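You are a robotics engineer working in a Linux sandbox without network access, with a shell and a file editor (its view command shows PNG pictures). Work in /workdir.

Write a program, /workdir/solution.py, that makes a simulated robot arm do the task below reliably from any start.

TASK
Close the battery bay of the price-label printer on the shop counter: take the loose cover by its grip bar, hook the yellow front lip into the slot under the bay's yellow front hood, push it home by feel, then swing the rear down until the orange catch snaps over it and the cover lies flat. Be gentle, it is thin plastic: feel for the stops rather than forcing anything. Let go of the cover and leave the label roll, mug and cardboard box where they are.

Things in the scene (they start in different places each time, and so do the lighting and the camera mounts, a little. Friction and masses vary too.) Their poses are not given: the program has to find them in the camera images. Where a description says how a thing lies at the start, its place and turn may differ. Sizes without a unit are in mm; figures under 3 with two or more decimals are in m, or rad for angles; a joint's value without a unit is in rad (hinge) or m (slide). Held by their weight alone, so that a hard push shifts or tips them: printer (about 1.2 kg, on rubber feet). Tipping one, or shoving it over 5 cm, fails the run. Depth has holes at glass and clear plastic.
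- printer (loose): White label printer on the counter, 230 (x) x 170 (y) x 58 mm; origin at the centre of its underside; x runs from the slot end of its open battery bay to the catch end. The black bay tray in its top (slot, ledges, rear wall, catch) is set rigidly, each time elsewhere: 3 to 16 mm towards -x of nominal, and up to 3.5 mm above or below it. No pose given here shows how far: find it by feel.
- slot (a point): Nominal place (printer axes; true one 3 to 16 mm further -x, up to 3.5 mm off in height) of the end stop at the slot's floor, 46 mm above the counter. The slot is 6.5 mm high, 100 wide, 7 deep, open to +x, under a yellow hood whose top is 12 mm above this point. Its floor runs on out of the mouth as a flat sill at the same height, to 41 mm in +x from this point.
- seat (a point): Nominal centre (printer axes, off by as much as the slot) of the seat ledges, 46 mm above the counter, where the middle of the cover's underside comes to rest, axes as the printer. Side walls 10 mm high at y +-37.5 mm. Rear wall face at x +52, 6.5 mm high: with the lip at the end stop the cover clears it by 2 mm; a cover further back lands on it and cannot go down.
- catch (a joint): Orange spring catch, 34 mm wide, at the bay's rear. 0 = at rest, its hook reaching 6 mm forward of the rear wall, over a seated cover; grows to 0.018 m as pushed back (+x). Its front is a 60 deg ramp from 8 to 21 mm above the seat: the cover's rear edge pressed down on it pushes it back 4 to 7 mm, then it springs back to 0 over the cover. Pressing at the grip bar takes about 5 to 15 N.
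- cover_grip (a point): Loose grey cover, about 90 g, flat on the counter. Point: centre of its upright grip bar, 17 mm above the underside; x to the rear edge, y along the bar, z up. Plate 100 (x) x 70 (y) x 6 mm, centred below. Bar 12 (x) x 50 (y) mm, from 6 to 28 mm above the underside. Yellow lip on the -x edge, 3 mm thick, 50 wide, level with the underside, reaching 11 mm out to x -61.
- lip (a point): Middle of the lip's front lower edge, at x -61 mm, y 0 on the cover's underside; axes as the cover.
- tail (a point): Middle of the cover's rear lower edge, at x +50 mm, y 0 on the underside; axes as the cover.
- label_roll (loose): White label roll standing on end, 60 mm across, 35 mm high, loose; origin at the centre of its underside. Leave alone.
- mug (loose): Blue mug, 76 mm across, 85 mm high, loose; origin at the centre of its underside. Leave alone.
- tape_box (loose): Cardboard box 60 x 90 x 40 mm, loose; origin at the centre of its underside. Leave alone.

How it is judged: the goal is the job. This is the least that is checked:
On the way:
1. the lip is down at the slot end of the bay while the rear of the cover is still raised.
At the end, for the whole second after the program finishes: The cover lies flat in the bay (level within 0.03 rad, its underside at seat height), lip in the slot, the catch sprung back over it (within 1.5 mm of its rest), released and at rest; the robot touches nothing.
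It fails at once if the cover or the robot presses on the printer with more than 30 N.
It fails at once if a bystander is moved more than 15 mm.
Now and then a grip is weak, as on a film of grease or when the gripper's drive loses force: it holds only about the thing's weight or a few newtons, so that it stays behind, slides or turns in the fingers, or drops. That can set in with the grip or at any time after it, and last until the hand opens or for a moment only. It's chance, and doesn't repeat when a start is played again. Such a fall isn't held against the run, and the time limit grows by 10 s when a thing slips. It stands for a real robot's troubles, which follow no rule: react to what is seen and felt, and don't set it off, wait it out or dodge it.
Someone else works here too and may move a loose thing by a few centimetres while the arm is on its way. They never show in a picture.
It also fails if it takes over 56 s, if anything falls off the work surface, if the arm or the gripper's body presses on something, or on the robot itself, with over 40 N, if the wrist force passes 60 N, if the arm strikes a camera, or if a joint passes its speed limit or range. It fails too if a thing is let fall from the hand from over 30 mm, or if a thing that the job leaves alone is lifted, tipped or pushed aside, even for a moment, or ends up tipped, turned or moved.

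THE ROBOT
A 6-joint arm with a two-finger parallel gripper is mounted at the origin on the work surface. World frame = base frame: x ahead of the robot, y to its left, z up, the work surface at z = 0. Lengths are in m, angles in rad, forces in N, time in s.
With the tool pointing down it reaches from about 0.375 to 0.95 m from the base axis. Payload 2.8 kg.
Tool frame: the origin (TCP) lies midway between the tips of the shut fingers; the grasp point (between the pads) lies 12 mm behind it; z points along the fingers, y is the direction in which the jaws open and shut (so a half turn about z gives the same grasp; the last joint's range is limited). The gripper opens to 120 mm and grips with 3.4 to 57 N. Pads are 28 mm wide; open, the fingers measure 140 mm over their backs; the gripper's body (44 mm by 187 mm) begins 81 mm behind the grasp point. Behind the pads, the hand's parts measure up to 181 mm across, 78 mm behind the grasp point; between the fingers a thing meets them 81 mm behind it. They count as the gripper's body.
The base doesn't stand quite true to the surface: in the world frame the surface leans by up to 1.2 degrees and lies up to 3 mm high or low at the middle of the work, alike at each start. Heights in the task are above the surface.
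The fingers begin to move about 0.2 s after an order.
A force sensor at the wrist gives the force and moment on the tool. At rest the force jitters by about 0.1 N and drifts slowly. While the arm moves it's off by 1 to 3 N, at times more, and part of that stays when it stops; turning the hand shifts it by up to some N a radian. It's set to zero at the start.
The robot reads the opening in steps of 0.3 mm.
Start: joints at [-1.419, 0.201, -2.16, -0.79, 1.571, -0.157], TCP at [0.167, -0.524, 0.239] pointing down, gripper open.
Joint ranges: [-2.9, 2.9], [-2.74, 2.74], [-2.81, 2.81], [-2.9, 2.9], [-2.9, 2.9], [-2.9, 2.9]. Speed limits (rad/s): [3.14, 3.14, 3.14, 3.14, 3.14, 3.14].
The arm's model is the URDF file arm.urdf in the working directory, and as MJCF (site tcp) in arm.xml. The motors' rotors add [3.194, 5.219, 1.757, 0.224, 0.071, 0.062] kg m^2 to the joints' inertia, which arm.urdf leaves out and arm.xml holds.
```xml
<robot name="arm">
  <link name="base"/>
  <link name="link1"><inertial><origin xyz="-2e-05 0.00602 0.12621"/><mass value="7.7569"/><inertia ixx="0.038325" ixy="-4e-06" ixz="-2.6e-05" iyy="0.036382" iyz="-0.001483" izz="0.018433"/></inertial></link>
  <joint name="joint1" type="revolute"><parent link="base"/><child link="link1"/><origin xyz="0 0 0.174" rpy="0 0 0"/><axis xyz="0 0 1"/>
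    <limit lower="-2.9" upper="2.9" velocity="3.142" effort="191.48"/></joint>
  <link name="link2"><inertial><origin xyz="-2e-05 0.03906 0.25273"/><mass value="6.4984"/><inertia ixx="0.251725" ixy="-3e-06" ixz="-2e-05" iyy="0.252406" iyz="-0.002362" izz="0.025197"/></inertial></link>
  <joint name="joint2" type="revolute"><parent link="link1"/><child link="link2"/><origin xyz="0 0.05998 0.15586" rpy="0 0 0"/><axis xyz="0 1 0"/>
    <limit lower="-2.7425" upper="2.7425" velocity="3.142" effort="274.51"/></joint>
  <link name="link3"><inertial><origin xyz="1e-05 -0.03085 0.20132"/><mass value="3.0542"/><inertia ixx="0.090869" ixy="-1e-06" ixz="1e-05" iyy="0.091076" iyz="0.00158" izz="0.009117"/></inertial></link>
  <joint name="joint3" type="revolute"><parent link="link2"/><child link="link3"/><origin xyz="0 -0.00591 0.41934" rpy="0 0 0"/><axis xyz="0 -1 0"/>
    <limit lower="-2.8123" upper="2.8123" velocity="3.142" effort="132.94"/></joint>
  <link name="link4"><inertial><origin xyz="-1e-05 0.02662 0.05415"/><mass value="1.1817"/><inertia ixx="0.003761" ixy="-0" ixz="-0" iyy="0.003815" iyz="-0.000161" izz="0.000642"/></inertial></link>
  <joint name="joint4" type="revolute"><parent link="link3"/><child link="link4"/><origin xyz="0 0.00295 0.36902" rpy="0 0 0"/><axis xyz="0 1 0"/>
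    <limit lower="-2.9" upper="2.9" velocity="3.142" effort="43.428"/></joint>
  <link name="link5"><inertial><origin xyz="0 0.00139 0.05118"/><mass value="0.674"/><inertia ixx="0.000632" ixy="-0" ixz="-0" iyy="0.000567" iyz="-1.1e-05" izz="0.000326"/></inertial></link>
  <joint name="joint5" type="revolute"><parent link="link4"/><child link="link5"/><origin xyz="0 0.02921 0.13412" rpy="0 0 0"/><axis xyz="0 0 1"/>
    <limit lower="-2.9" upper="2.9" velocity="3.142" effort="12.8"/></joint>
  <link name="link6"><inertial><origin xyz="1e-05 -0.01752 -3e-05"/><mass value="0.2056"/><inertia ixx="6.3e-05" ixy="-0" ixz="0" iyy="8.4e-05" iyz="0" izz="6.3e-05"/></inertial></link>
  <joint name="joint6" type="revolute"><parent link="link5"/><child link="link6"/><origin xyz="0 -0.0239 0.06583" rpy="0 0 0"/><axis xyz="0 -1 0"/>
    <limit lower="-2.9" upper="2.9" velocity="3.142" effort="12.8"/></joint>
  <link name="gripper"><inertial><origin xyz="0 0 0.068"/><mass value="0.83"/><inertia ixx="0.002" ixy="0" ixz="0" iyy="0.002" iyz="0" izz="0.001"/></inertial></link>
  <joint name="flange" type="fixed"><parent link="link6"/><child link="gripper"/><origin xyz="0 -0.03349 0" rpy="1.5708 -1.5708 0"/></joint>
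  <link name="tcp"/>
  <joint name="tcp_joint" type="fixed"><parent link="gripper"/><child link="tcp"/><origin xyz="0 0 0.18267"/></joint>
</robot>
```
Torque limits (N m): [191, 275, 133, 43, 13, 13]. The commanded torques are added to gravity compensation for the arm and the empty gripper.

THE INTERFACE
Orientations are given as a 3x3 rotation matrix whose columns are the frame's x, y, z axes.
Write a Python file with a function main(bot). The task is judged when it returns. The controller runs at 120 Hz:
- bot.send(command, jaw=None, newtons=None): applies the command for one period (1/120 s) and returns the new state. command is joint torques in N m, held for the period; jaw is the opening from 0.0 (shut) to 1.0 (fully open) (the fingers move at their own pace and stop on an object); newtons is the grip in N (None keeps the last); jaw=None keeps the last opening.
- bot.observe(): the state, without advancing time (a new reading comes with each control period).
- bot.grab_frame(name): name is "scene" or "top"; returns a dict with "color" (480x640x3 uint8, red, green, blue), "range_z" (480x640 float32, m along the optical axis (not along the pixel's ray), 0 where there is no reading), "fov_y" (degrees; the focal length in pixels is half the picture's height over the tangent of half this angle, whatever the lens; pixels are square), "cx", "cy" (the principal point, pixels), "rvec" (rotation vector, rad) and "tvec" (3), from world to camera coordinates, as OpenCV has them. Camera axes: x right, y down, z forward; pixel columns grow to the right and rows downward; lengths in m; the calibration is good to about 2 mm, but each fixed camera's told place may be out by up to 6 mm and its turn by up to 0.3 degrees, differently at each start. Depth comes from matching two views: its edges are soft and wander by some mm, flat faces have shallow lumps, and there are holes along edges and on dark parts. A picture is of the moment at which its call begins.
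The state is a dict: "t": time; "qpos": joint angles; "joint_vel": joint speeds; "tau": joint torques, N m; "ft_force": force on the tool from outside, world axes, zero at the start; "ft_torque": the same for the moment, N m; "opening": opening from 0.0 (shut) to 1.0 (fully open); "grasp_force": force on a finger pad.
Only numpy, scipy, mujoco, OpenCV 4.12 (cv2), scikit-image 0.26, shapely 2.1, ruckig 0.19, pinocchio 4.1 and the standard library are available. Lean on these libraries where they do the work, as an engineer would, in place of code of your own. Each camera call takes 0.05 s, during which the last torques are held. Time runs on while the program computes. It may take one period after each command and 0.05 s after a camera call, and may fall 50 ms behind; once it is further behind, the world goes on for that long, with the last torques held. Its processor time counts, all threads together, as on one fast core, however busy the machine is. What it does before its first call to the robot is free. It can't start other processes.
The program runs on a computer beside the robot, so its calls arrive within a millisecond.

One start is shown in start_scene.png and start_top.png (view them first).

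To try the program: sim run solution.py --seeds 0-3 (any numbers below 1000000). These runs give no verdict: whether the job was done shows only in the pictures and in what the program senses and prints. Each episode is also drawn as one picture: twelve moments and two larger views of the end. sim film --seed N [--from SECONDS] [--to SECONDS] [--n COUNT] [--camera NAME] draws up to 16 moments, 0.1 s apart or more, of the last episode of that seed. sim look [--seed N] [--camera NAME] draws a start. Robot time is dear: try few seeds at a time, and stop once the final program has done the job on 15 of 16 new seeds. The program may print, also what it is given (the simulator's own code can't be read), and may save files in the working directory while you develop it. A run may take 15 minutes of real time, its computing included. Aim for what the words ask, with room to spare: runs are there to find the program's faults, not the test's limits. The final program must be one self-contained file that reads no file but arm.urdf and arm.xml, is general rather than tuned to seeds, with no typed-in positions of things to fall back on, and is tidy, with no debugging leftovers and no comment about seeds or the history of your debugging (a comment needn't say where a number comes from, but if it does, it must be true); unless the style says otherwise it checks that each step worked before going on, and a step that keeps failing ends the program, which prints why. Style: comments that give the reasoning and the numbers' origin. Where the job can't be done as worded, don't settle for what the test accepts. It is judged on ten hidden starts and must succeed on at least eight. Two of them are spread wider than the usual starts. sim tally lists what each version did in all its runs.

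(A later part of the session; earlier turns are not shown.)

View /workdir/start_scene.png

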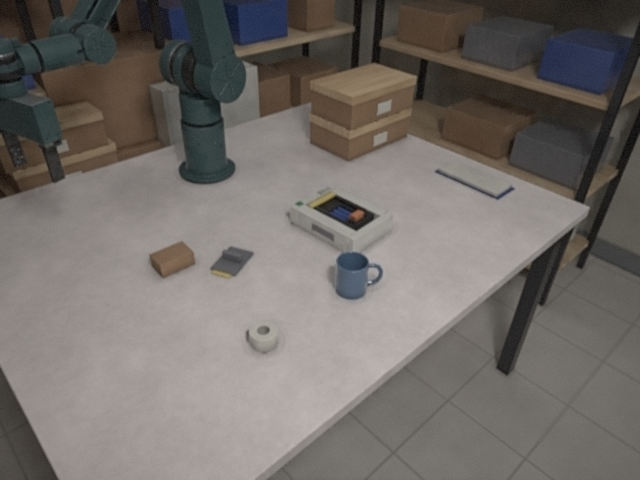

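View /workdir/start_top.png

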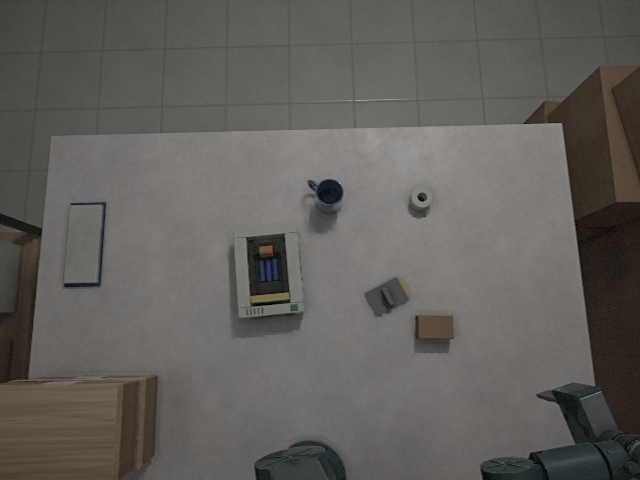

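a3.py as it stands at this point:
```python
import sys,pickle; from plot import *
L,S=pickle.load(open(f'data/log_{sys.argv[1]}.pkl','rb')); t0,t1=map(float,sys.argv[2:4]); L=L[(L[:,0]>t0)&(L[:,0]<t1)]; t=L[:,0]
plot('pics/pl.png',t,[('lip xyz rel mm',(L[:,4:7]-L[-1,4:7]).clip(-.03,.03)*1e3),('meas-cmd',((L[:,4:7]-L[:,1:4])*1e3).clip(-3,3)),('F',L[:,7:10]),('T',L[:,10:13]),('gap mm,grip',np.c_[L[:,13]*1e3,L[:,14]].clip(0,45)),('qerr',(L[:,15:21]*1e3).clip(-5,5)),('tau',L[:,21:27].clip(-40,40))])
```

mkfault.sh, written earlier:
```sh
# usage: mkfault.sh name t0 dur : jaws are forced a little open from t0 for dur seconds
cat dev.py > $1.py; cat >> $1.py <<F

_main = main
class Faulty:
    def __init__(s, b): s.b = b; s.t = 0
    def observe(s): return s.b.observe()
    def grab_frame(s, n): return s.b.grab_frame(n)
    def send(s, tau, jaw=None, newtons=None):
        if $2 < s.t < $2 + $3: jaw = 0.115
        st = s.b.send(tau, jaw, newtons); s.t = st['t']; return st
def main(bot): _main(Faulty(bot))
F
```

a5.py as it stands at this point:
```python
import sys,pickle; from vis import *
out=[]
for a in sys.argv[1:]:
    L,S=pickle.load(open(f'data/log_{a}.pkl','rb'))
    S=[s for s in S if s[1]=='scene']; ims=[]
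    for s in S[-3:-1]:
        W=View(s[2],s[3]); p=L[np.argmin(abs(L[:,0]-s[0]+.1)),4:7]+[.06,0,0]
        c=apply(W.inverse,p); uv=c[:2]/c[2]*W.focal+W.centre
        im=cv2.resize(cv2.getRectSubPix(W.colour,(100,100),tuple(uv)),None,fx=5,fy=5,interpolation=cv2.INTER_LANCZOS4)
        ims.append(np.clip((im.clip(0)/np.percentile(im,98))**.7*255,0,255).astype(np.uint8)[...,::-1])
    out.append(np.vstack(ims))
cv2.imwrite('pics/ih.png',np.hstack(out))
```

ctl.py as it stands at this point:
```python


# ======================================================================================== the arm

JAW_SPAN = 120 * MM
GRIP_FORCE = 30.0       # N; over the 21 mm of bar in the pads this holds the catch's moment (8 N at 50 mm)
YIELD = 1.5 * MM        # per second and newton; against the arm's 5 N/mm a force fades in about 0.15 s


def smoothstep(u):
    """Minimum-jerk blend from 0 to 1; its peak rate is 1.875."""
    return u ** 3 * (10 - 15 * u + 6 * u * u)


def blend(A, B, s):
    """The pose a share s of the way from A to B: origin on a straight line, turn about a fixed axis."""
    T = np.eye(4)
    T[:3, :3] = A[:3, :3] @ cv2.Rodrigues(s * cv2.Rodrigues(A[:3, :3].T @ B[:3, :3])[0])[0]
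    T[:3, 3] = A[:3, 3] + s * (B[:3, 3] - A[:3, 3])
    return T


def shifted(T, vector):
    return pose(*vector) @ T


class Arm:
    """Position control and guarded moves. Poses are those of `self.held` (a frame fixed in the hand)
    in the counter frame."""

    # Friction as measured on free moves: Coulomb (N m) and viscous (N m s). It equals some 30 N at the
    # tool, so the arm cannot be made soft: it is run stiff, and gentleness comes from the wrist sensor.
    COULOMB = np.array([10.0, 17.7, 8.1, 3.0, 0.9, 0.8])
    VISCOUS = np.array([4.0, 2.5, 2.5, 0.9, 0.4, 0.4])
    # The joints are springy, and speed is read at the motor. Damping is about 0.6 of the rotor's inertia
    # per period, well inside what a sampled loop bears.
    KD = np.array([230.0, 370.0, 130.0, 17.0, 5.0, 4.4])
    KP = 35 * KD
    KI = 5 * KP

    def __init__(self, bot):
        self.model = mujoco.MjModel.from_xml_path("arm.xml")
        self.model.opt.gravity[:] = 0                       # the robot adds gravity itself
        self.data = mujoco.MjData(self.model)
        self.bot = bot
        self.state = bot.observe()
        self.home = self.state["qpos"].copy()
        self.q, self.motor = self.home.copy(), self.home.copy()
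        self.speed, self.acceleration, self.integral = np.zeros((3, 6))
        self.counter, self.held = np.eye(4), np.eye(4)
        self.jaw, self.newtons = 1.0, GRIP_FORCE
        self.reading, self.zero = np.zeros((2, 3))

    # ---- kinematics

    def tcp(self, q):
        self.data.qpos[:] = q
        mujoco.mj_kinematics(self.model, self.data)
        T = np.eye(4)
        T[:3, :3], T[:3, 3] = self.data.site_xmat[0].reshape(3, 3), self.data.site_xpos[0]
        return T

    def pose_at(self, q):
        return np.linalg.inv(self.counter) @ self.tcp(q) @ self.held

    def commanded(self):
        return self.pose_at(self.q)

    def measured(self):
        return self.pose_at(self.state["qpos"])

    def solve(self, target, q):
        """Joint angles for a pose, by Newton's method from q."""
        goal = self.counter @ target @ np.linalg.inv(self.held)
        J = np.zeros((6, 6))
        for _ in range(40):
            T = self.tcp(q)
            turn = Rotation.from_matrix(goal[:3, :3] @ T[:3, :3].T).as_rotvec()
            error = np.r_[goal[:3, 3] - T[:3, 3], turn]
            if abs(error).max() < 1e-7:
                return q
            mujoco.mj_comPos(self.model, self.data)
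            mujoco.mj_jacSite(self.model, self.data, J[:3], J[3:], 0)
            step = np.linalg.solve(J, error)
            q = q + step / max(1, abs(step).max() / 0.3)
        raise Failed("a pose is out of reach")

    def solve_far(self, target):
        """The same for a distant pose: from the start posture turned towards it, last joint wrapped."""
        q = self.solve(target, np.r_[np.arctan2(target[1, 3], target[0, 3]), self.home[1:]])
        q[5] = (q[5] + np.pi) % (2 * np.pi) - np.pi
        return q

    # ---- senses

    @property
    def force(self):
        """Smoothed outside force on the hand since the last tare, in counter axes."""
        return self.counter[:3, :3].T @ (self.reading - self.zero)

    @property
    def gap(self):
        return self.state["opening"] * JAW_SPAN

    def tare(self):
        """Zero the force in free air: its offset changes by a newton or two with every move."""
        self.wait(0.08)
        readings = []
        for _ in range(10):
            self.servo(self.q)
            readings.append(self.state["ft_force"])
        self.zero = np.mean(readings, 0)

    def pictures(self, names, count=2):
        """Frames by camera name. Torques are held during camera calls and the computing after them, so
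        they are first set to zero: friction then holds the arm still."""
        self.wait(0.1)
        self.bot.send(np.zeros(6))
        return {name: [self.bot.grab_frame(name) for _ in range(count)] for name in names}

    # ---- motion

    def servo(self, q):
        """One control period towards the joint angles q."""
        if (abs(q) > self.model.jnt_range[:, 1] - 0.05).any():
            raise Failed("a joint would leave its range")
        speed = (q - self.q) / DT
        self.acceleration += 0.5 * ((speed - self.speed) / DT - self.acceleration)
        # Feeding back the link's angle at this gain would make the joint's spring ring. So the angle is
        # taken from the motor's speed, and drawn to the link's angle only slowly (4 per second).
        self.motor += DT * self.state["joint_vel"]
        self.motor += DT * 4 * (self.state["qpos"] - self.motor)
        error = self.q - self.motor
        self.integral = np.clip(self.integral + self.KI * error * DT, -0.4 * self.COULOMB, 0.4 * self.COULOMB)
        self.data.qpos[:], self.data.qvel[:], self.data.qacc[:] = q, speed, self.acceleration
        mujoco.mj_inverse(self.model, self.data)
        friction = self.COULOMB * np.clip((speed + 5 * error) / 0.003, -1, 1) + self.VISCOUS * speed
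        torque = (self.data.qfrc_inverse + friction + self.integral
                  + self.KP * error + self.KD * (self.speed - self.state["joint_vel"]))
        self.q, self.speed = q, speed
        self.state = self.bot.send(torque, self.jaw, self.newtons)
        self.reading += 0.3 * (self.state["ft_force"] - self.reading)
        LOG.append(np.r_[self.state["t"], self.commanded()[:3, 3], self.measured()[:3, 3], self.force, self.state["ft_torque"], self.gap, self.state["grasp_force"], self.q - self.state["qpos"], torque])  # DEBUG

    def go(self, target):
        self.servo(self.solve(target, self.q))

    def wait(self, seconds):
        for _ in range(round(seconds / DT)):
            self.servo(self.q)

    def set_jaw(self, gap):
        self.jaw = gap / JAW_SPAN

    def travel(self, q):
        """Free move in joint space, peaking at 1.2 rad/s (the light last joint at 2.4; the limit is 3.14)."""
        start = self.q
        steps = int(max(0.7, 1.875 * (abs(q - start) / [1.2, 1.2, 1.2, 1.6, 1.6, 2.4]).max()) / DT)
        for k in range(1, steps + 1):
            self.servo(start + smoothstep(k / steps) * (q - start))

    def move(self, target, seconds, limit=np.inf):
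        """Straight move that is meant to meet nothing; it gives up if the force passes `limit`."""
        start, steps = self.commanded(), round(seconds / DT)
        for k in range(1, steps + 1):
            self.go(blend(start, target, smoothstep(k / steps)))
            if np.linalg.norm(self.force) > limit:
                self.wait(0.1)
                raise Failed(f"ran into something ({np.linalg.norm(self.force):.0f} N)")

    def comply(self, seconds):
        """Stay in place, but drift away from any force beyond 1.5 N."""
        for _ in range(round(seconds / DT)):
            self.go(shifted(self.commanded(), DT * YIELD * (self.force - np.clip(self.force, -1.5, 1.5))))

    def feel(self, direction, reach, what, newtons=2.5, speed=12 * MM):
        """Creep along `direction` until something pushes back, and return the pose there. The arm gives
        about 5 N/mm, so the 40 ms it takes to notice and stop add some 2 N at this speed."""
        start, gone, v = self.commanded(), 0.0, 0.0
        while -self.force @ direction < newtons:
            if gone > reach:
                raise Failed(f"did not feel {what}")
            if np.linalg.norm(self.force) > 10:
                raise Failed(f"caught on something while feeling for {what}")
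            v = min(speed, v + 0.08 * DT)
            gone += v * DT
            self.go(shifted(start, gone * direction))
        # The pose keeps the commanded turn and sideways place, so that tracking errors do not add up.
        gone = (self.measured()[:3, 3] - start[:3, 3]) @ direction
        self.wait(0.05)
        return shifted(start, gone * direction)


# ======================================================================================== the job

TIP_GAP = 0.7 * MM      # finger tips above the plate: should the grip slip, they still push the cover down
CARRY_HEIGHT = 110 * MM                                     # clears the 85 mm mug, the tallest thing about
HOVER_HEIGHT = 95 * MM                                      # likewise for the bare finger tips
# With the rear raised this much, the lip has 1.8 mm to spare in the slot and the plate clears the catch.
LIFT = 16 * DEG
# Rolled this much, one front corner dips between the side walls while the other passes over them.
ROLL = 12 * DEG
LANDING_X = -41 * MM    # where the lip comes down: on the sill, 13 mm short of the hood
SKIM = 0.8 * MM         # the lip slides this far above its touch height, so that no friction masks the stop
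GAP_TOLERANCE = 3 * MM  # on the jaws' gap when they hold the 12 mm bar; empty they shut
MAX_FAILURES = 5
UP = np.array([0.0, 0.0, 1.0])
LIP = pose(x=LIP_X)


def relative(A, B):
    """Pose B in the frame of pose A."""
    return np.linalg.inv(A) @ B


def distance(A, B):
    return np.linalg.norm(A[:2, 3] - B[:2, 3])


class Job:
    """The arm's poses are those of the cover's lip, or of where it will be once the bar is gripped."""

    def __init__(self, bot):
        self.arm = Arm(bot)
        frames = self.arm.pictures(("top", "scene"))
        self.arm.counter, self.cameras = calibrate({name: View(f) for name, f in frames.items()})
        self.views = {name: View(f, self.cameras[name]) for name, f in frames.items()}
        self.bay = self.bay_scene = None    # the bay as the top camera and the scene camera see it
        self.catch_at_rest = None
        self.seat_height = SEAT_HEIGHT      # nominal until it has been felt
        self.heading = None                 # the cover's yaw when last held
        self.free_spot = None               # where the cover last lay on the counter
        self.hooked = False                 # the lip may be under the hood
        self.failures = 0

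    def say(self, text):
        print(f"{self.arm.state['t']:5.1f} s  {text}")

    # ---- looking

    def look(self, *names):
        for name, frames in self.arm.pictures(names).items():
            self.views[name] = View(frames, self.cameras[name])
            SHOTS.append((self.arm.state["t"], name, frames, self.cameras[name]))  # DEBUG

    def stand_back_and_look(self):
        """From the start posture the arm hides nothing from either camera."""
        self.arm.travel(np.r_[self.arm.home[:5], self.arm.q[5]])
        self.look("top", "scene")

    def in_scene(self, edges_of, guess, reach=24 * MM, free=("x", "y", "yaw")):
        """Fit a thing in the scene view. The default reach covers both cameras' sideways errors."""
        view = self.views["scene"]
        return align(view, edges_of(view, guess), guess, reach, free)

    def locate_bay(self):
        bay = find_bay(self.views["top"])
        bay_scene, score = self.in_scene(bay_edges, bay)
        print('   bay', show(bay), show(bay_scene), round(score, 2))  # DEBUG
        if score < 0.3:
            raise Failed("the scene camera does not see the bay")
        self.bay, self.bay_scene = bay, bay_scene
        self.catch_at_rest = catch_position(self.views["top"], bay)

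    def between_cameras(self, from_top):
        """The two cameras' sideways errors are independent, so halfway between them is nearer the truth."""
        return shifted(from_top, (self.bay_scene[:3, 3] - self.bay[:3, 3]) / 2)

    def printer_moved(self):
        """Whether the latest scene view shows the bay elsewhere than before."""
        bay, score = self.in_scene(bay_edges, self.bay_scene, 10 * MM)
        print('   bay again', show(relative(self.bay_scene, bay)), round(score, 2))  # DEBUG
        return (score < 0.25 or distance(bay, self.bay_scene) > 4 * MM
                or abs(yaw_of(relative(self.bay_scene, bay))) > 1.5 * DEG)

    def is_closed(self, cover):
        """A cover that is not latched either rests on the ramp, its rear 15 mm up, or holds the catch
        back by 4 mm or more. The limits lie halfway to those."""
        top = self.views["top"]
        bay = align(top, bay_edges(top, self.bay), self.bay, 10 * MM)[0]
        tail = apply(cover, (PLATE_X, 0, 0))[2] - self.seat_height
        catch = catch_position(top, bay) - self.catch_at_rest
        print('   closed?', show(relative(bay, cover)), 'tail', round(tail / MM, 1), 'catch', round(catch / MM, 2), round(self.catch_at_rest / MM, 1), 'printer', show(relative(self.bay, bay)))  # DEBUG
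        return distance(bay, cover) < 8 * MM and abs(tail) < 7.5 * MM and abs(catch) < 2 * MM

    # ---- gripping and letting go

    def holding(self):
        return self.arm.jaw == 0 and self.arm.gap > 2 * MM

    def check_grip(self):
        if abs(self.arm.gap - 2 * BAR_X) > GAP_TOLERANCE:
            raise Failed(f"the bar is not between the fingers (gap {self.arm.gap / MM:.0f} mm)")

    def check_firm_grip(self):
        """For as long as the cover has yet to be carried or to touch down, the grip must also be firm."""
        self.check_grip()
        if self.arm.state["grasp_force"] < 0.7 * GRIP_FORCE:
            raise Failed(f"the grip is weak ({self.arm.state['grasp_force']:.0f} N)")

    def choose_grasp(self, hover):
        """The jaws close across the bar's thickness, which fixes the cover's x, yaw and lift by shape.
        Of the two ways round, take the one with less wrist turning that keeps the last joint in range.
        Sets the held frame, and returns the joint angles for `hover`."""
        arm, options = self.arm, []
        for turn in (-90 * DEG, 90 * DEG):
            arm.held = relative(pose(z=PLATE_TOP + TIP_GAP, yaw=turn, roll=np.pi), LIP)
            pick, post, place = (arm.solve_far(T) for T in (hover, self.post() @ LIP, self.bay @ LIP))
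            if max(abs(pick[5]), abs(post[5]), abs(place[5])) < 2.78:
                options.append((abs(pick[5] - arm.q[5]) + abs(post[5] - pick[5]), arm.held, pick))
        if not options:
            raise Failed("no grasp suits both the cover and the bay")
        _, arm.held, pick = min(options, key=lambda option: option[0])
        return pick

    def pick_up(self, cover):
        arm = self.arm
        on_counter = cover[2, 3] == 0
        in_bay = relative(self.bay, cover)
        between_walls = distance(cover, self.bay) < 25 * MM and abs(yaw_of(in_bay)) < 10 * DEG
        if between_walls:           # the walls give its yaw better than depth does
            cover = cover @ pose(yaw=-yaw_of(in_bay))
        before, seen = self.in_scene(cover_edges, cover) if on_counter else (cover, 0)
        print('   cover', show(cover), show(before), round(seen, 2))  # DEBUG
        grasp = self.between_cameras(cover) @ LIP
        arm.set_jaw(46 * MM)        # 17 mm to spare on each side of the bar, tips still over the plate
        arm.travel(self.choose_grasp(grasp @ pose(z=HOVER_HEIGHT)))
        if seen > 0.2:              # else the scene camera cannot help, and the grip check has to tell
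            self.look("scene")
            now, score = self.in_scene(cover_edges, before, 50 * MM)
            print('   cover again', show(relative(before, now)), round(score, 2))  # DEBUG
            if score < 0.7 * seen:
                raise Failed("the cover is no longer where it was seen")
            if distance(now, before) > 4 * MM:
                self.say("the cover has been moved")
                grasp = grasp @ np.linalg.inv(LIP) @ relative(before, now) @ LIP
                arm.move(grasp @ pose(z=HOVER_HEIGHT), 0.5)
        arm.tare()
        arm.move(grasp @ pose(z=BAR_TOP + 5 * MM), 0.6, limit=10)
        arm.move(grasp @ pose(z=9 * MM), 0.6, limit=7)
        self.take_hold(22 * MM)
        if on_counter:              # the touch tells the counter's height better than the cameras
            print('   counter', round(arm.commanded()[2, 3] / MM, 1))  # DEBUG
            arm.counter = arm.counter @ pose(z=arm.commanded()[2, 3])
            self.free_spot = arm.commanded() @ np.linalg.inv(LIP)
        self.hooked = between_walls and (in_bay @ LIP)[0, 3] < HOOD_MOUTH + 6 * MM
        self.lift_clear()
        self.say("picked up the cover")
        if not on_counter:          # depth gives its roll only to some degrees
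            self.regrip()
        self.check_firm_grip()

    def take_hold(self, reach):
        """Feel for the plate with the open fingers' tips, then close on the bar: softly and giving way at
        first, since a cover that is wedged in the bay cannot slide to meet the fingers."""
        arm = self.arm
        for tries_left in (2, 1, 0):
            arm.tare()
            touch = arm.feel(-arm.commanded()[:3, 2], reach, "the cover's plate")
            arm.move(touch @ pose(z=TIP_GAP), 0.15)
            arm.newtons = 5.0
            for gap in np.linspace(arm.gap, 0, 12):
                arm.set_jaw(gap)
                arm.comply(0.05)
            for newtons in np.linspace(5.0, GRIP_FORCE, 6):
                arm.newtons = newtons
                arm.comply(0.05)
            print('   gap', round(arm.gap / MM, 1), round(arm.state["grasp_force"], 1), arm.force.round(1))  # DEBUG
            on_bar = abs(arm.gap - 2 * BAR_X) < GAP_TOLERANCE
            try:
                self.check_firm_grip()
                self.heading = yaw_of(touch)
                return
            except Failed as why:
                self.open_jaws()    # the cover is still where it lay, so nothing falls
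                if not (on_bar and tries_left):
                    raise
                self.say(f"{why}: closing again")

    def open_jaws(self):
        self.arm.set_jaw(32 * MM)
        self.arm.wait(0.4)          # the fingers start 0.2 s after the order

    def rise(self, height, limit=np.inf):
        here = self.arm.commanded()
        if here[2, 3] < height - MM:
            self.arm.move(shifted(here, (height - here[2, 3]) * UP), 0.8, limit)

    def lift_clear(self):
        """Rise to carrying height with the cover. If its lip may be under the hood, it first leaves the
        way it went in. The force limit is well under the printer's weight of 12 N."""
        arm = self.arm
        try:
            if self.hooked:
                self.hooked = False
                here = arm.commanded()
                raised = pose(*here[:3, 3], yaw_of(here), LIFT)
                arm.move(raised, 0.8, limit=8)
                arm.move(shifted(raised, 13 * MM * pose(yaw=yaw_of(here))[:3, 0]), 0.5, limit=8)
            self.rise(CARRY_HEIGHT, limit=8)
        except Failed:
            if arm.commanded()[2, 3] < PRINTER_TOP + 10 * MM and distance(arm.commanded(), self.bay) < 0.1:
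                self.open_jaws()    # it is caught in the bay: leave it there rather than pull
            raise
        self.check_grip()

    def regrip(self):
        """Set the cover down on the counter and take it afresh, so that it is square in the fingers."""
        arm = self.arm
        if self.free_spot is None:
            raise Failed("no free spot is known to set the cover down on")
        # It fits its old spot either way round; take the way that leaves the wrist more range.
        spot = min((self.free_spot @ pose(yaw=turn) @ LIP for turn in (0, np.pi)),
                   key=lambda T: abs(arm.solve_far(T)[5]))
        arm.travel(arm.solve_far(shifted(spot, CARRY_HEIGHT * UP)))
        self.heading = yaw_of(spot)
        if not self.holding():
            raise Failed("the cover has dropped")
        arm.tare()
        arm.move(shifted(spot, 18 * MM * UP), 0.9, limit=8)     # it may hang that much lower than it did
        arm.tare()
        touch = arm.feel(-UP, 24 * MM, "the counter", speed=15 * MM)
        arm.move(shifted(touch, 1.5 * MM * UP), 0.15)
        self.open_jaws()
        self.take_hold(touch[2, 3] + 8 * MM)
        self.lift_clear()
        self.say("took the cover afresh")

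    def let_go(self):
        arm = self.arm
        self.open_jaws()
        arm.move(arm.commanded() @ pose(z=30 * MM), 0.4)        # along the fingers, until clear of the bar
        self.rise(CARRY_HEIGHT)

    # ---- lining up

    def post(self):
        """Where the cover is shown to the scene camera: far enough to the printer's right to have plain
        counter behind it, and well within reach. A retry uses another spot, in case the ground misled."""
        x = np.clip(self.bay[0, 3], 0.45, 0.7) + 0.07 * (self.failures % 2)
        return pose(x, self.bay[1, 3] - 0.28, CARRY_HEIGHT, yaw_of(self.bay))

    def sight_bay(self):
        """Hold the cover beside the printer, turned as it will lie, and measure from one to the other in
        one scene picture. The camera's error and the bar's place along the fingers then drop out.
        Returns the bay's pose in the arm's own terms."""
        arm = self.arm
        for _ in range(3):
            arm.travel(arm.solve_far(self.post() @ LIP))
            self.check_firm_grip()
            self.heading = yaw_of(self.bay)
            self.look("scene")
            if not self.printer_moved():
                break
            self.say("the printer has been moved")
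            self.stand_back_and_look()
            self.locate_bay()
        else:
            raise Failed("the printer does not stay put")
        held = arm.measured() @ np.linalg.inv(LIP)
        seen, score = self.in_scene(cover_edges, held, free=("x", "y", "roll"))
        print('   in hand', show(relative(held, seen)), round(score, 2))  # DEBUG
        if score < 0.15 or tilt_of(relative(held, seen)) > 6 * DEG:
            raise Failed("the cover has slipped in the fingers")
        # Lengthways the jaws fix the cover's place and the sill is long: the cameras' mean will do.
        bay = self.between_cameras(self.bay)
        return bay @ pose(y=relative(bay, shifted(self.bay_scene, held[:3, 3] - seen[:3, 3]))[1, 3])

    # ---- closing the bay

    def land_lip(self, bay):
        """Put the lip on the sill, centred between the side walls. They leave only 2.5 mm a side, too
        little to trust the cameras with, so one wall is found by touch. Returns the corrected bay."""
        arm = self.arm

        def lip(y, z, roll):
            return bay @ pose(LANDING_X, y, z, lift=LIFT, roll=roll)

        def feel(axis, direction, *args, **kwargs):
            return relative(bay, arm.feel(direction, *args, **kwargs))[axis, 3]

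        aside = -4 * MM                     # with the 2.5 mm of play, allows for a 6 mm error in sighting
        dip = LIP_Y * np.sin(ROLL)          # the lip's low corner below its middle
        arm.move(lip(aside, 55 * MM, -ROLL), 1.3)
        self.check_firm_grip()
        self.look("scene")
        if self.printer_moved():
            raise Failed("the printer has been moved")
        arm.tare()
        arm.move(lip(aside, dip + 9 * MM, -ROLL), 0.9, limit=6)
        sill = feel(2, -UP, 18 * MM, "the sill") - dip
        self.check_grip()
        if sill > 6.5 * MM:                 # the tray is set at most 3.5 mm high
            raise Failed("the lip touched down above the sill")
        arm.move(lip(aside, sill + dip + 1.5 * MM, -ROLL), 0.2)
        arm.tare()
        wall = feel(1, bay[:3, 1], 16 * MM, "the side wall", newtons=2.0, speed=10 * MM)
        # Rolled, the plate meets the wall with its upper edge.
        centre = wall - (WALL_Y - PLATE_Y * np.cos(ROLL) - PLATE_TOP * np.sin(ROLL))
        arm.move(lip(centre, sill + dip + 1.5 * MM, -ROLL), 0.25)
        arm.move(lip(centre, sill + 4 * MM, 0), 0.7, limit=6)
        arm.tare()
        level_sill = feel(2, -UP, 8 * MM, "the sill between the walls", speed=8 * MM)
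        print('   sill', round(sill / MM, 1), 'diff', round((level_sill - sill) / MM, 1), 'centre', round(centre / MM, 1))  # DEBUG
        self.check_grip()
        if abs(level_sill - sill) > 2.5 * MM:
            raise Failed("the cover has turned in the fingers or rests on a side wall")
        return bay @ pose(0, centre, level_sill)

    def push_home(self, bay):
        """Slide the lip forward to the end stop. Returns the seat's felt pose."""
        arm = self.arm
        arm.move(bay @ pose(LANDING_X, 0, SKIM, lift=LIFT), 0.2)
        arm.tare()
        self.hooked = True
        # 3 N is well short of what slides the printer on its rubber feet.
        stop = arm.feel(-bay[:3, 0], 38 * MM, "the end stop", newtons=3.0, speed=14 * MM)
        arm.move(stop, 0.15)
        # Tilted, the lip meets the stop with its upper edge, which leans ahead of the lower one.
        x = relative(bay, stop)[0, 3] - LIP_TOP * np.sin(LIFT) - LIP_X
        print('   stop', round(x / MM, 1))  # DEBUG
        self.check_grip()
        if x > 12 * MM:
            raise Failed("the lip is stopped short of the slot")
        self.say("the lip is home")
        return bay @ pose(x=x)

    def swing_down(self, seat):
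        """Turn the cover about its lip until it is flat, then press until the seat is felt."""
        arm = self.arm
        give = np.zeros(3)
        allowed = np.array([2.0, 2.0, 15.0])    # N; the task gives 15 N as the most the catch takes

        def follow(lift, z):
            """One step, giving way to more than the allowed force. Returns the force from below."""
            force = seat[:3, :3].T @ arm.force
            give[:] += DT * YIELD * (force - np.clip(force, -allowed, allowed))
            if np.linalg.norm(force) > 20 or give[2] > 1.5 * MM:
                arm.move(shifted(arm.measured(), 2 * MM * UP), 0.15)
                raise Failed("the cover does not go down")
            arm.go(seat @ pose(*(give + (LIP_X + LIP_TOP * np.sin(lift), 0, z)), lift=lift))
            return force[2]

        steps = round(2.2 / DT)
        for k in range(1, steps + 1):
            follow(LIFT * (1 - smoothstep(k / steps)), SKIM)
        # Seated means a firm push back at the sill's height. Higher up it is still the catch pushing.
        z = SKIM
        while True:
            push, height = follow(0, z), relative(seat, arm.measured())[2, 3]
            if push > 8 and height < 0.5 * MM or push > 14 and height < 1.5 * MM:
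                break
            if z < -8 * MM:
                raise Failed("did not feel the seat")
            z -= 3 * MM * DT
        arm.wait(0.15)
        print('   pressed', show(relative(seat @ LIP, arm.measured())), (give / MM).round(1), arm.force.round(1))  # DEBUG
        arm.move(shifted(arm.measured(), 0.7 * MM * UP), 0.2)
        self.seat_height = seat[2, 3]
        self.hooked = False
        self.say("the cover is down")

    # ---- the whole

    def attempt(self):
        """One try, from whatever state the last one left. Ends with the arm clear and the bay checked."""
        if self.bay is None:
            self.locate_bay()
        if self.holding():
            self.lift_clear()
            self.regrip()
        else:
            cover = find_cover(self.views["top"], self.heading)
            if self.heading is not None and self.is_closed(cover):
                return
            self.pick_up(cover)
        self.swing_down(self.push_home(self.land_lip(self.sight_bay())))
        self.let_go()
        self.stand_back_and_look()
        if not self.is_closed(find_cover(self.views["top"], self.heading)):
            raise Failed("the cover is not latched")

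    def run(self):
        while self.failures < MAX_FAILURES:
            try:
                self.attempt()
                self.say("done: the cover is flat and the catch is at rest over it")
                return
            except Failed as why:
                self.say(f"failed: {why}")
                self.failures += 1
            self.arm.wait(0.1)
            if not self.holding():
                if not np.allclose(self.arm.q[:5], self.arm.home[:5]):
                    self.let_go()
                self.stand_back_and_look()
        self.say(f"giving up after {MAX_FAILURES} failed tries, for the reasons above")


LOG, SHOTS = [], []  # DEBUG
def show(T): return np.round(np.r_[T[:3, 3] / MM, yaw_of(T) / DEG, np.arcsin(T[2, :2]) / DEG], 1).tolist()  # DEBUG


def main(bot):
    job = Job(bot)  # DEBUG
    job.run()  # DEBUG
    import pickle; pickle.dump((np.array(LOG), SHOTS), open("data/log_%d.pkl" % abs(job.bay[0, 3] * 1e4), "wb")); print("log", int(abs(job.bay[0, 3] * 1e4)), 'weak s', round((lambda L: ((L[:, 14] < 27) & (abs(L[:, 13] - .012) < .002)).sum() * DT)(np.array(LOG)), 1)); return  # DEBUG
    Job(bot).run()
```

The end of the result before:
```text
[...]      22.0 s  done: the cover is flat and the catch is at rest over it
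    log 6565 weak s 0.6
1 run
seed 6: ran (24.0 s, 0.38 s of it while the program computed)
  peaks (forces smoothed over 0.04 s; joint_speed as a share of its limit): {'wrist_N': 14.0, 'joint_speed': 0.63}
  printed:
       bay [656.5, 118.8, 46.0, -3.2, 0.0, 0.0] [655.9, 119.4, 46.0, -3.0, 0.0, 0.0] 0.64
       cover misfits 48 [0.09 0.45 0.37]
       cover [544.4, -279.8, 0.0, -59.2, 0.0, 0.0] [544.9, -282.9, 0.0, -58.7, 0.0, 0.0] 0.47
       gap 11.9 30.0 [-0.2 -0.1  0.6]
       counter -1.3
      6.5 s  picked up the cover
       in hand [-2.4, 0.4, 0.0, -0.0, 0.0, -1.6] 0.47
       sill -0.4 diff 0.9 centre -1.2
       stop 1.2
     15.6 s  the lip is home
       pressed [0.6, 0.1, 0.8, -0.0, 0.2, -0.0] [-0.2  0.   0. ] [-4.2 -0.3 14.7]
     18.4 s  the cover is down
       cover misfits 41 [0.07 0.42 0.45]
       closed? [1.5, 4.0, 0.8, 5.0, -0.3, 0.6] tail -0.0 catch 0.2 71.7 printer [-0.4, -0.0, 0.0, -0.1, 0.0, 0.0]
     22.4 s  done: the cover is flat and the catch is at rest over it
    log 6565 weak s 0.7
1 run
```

```bash
cd /workdir; sed -i 's/for s in S\[-3:-1\]/for s in [s for s in S if 27<s[0]<36][:2]/' a5.py; python a5.py f1; python a3.py f2 12.8 18.3
```

View /workdir/pics/ih.png

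View /workdir/pics/pl.png

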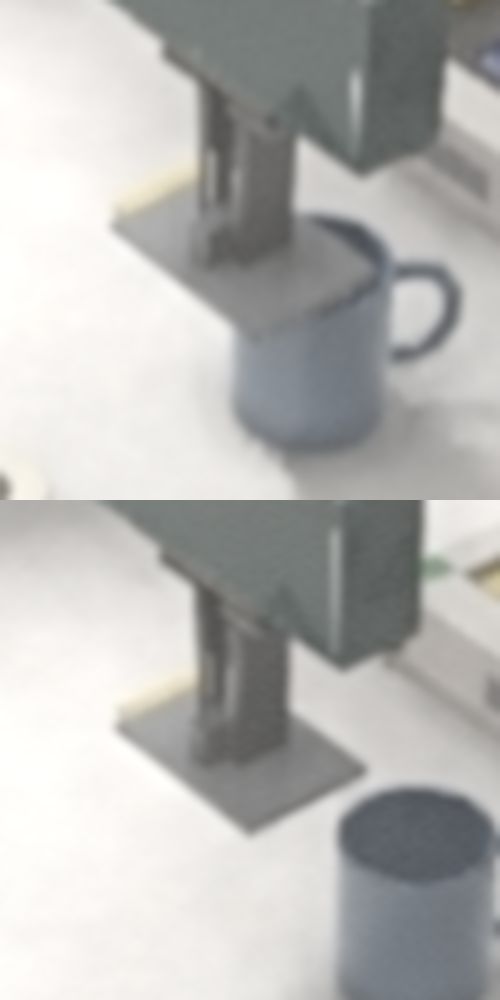

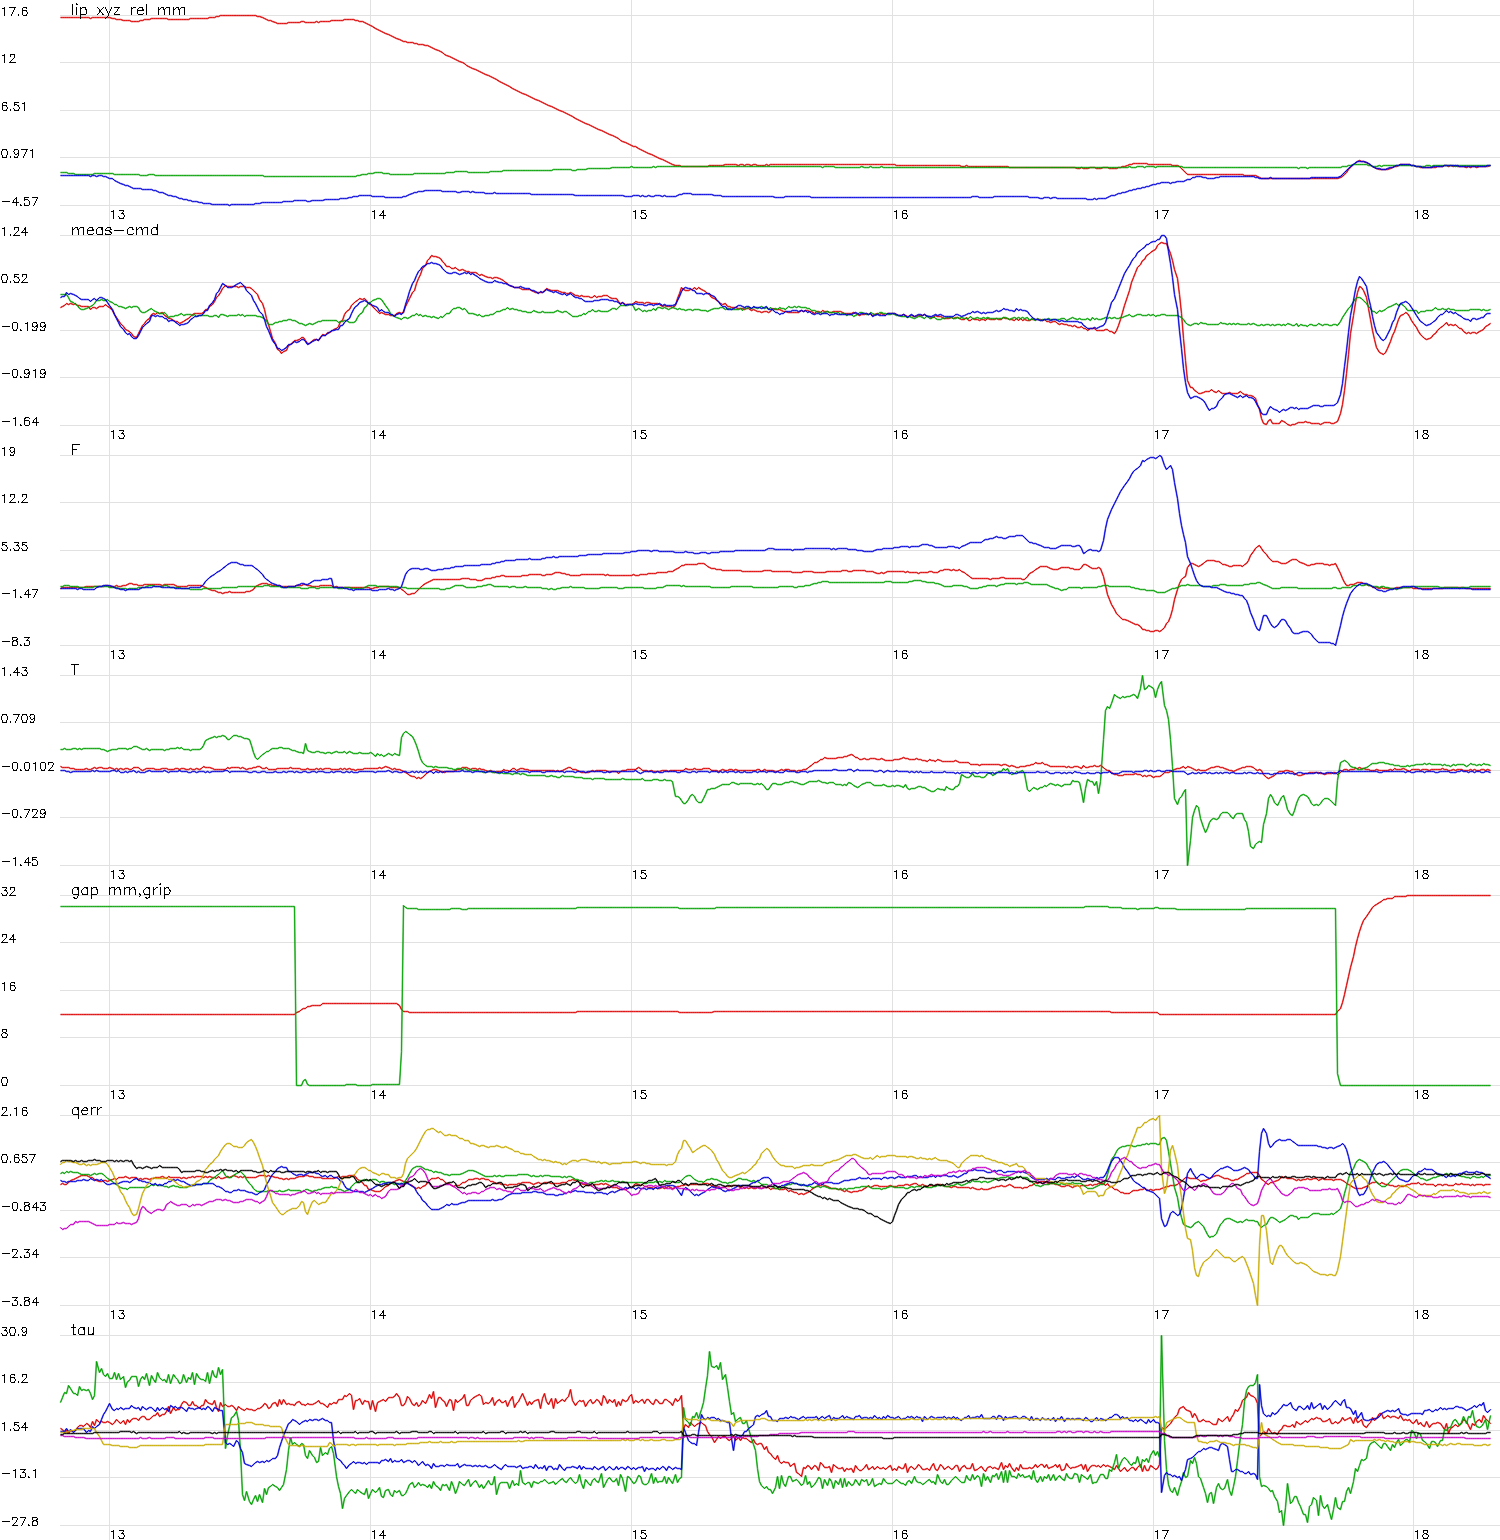

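```bash
cd /workdir; python - <<'E'
s=open('ctl.py').read()
def rep(a,b):
    global s
    assert a in s, a
    s=s.replace(a,b)
a=s.index("    def post(self):"); b=s.index("    def sight_bay")
s=s[:a]+'''    def rank_posts(self):
        """Places to show the held cover to the scene camera, those with the plainest ground behind its
        outline first. All lie to the printer's right, where the hand does not hide the bay."""
        scene = self.views["scene"]
        x, y = np.clip(self.bay[0, 3], 0.5, 0.75), self.bay[1, 3]
        posts = [pose(x + dx, y + dy, CARRY_HEIGHT, yaw_of(self.bay))
                 for dy in (-0.27, -0.33) for dx in (0, -0.04, 0.04, -0.08)]

        def clutter(post):
            around = np.hstack([cover_edges(scene, post) * size for size in (1.0, 1.3)])
            light = scene.sample("light", apply(post, around))
            return np.clip(0.85 - light, 0, None).mean() + 0.05 * distance(post, self.bay)

        return sorted(posts, key=clutter)

'''+s[b:]
rep("self.post() @ LIP","self.posts[0] @ LIP")
rep('''        self.catch_at_rest = catch_position(self.views["top"], bay)
''','''        self.catch_at_rest = catch_position(self.views["top"], bay)
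        self.posts = self.rank_posts()
        print('   post', show(relative(pose(*bay[:3, 3]), self.posts[0])))  # DEBUG
''')
rep('''        self.catch_at_rest = None
''','''        self.catch_at_rest = None
        self.posts = []
''')
rep('''            raise Failed("the cover has slipped in the fingers")''','''            self.posts.append(self.posts.pop(0))            # in case it was the ground that misled
            raise Failed("the cover has slipped in the fingers")''')
rep('''        self.failures = 0
''','')
rep('''        while self.failures < MAX_FAILURES:''','''        for _ in range(MAX_FAILURES):''')
rep('''                self.failures += 1
''','')
# feel with sideways give
a=s.index("    def feel(self"); b=s.index("# ======================================================================================== the job")
s=s[:a]+'''    def feel(self, direction, reach, what, newtons=2.5, speed=12 * MM):
        """Creep along `direction` until something pushes back, giving way to forces from the sides, and
        return the pose there. At 5 N/mm, the 30 ms it takes to notice and stop add under 2 N."""
        track, gone, v = self.commanded(), 0.0, 0.0
        while -self.force @ direction < newtons:
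            if gone > reach:
                raise Failed(f"did not feel {what}")
            if np.linalg.norm(self.force) > 10:
                raise Failed(f"caught on something while feeling for {what}")
            v = min(speed, v + 0.08 * DT)
            gone += v * DT
            track = shifted(track, giving_way(self.force - direction * (self.force @ direction), 1.5))
            self.go(shifted(track, gone * direction))
        # Only the distance gone is taken from the encoders, so that tracking errors do not add up.
        gone = (self.measured()[:3, 3] - track[:3, 3]) @ direction
        self.wait(0.05)
        return shifted(track, gone * direction)


'''+s[b:]
rep('''DT * YIELD * (self.force - np.clip(self.force, -1.5, 1.5))))''','''giving_way(self.force, 1.5)))''')
rep('''class Arm:''','''def giving_way(force, allowed):
    """How far to move in one period to relieve the part of a force beyond what is allowed. Against the
    arm's stiffness of about 5 N/mm, 1.5 mm/s per newton relieves it in some 0.15 s."""
    return DT * 1.5 * MM * (force - np.clip(force, -allowed, allowed))


class Arm:''')
rep('''YIELD = 1.5 * MM        # per second and newton; against the arm's 5 N/mm a force fades in about 0.15 s
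''','')
rep('''        x = relative(bay, stop)[0, 3] - LIP_TOP * np.sin(LIFT) - LIP_X
        print('   stop', round(x / MM, 1))  # DEBUG''','''        x, y, z = relative(bay, stop)[:3, 3] - (LIP_X + LIP_TOP * np.sin(LIFT), 0, SKIM)
        print('   stop', np.round(np.r_[x, y, z] / MM, 1))  # DEBUG''')
rep("return bay @ pose(x=x)","return bay @ pose(x, y, z)")
rep('''            give[:] += DT * YIELD * (force - np.clip(force, -allowed, allowed))
            if np.linalg.norm(force) > 20 or give[2] > 1.5 * MM:
                arm.move(shifted(arm.measured(), 2 * MM * UP), 0.15)
                raise Failed("the cover does not go down")
''','''            give[:] += giving_way(force, allowed)
            if np.linalg.norm(force) > 20 or give[2] > 0.7 * MM or z < -8 * MM:
                ease_off()
                self.open_jaws()    # it may have latched after all, so look rather than pull
                raise Failed("the cover does not come down as it should")
''')
rep('''        def follow(lift, z):''','''        def ease_off():
            arm.move(shifted(arm.measured(), 0.7 * MM * UP), 0.2)
            self.hooked = False

        def follow(lift, z):''')
a=s.index("        steps = round(2.2 / DT)"); b=s.index("        # Seated means")
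s=s[:a]+'''        progress = 0.0
        while progress < 1:         # 2.2 s unhindered, four times slower while something resists
            push = follow(LIFT * (1 - smoothstep(progress)), SKIM)
            progress += DT / 2.2 * (1 if push < 7 else 0.25)
'''+s[b:]
rep('''            if z < -8 * MM:
                raise Failed("did not feel the seat")
''','')
rep('''        arm.move(shifted(arm.measured(), 0.7 * MM * UP), 0.2)
        self.seat_height = seat[2, 3]
        self.hooked = False
''','''        ease_off()
''')
rep('''        give = np.zeros(3)
''','''        self.seat_height = seat[2, 3]
        give = np.zeros(3)
''')
open('ctl.py','w').write(s)
E
cat vis.py ctl.py > dev.py
bash mkfault.sh f1 6.6 0.4;  bash mkfault.sh f2 8.25 0.4; bash mkfault.sh f3 11.3 3.0
for f in f1 f2 f3; do sim run $f.py --seeds 6 | grep -v -E "raw|again \["; cp data/log_656*.pkl data/log_$f.pkl; rm data/log_656*; done
```

```text
seed 6: ran (25.98 s, 0.33 s of it while the program computed)
  peaks (forces smoothed over 0.04 s; joint_speed as a share of its limit): {'wrist_N': 8.43, 'joint_speed': 0.64}
  printed:
       bay [656.5, 118.8, 46.0, -3.2, 0.0, 0.0] [655.9, 119.4, 46.0, -3.0, 0.0, 0.0] 0.64
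       post [-40.0, -270.0, 64.0, -3.2, 0.0, 0.0]
       cover misfits 48 [0.09 0.45 0.37]
       cover [544.4, -279.8, 0.0, -59.2, 0.0, 0.0] [544.9, -282.9, 0.0, -58.7, 0.0, 0.0] 0.47
       gap 11.9 12.7 [-0.3 -0.1  0.4]
      6.0 s  the grip is weak (13 N): closing again
       gap 11.9 30.0 [ 0.1  0.  -0.2]
       counter -1.4
      8.3 s  picked up the cover
       in hand [-2.5, 0.1, 0.0, 0.0, 0.0, -1.7] 0.47
       sill -0.5 diff 0.9 centre -1.3
       stop [ 1.3 -0.  -0. ]
     17.4 s  the lip is home
       pressed [0.6, 0.3, -0.0, -0.0, 0.1, 0.0] [0.3 0.  0. ] [-2.6 -0.2  8.7]
     20.4 s  the cover is down
       cover misfits 40 [0.08 0.39 0.45]
       closed? [0.8, 3.5, 0.7, 5.5, 1.3, 0.5] tail 1.4 catch 0.1 71.7 printer [-0.3, -0.0, 0.0, -0.2, 0.0, 0.0]
     24.4 s  done: the cover is flat and the catch is at rest over it
    log 6565 weak s 0.8
1 run
seed 6: ran (44.25 s, 0.47 s of it while the program computed)
  peaks (forces smoothed over 0.04 s; joint_speed as a share of its limit): {'wrist_N': 8.73, 'joint_speed': 0.64}
  printed:
       bay [656.5, 118.8, 46.0, -3.2, 0.0, 0.0] [655.9, 119.4, 46.0, -3.0, 0.0, 0.0] 0.64
       post [-40.0, -270.0, 64.0, -3.2, 0.0, 0.0]
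       cover misfits 48 [0.09 0.45 0.37]
       cover [544.4, -279.8, 0.0, -59.2, 0.0, 0.0] [544.9, -282.9, 0.0, -58.7, 0.0, 0.0] 0.47
       gap 11.9 30.0 [-0.2 -0.1  0.4]
       counter -1.3
      6.4 s  picked up the cover
       in hand [-2.4, 0.2, -0.0, -0.0, 0.0, -1.7] 0.47
      8.6 s  failed: the grip is weak (0 N)
      9.5 s  failed: the bar is not between the fingers (gap 1 mm)
       cover misfits 39 [0.44 0.1  0.46]
       closed? [19.2, -1.1, 13.5, 3.9, 12.9, -1.6] tail 24.7 catch 1.4 71.7 printer [-0.0, -0.0, 0.0, 0.1, 0.0, 0.0]
       cover [675.6, 116.6, 59.5, -3.3, 13.0, -0.7] [675.6, 116.6, 59.5, -3.3, 13.0, -0.7] 0
       gap 11.9 29.9 [-0.3  0.2  2. ]
     19.9 s  picked up the cover
       gap 11.9 30.0 [-0.   0.1  0.1]
     26.4 s  took the cover afresh
       in hand [-2.6, -0.8, 0.0, -0.0, 0.0, -1.8] 0.47
       sill -0.8 diff 1.1 centre -1.4
       stop [ 1.2 -0.  -0. ]
     35.6 s  the lip is home
       pressed [0.8, 0.4, -0.0, 0.0, 0.1, 0.0] [0.3 0.  0. ] [-2.6 -0.4  8.7]
     38.6 s  the cover is down
       cover misfits 43 [0.09 0.41 0.45]
       closed? [1.6, 3.2, 0.4, 7.3, -0.3, 0.4] tail -0.1 catch 0.2 71.7 printer [-0.4, -0.0, 0.0, -0.1, 0.0, 0.0]
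     42.6 s  done: the cover is flat and the catch is at rest over it
    log 6565 weak s 1.2
1 run
seed 6: ran (48.41 s, 0.42 s of it while the program computed)
  peaks (forces smoothed over 0.04 s; joint_speed as a share of its limit): {'wrist_N': 7.5, 'joint_speed': 0.64}
  printed:
       bay [656.5, 118.8, 46.0, -3.2, 0.0, 0.0] [655.9, 119.4, 46.0, -3.0, 0.0, 0.0] 0.64
       post [-40.0, -270.0, 64.0, -3.2, 0.0, 0.0]
       cover misfits 48 [0.09 0.45 0.37]
       cover [544.4, -279.8, 0.0, -59.2, 0.0, 0.0] [544.9, -282.9, 0.0, -58.7, 0.0, 0.0] 0.47
       gap 11.9 30.0 [-0.2 -0.2  0.4]
       counter -1.3
      6.3 s  picked up the cover
       in hand [-2.4, 0.2, 0.0, 0.0, 0.0, -1.7] 0.47
     12.8 s  failed: did not feel the side wall
     14.9 s  failed: the cover has dropped
       cover misfits 49 [0.1  0.41 0.46]
       closed? [15.9, 0.7, 12.7, 4.2, 11.7, 0.4] tail 22.9 catch -0.7 71.7 printer [-0.0, -0.0, 0.0, 0.0, 0.0, 0.0]
       cover [672.4, 118.6, 58.7, -3.3, 11.6, 1.2] [672.4, 118.6, 58.7, -3.3, 11.6, 1.2] 0
       gap 11.9 30.2 [-0.5 -0.1  0.6]
     24.1 s  picked up the cover
       gap 11.9 30.0 [-0.2 -0.1 -0.5]
     30.6 s  took the cover afresh
       in hand [-2.5, 0.2, 0.0, 0.0, 0.0, -1.6] 0.47
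       sill -0.9 diff 0.9 centre -1.2
       stop [ 1.3 -0.  -0. ]
     39.8 s  the lip is home
       pressed [0.8, 0.3, 0.0, -0.0, 0.1, 0.0] [0.4 0.  0. ] [-2.5 -0.1  8.4]
     42.8 s  the cover is down
       cover misfits 44 [0.08 0.46 0.42]
       closed? [1.3, 4.1, 0.4, 4.2, -0.8, -0.2] tail -0.4 catch 0.2 71.7 printer [-0.4, -0.0, 0.0, -0.2, 0.0, 0.0]
     46.8 s  done: the cover is flat and the catch is at rest over it
    log 6565 weak s 3.8
1 run
```

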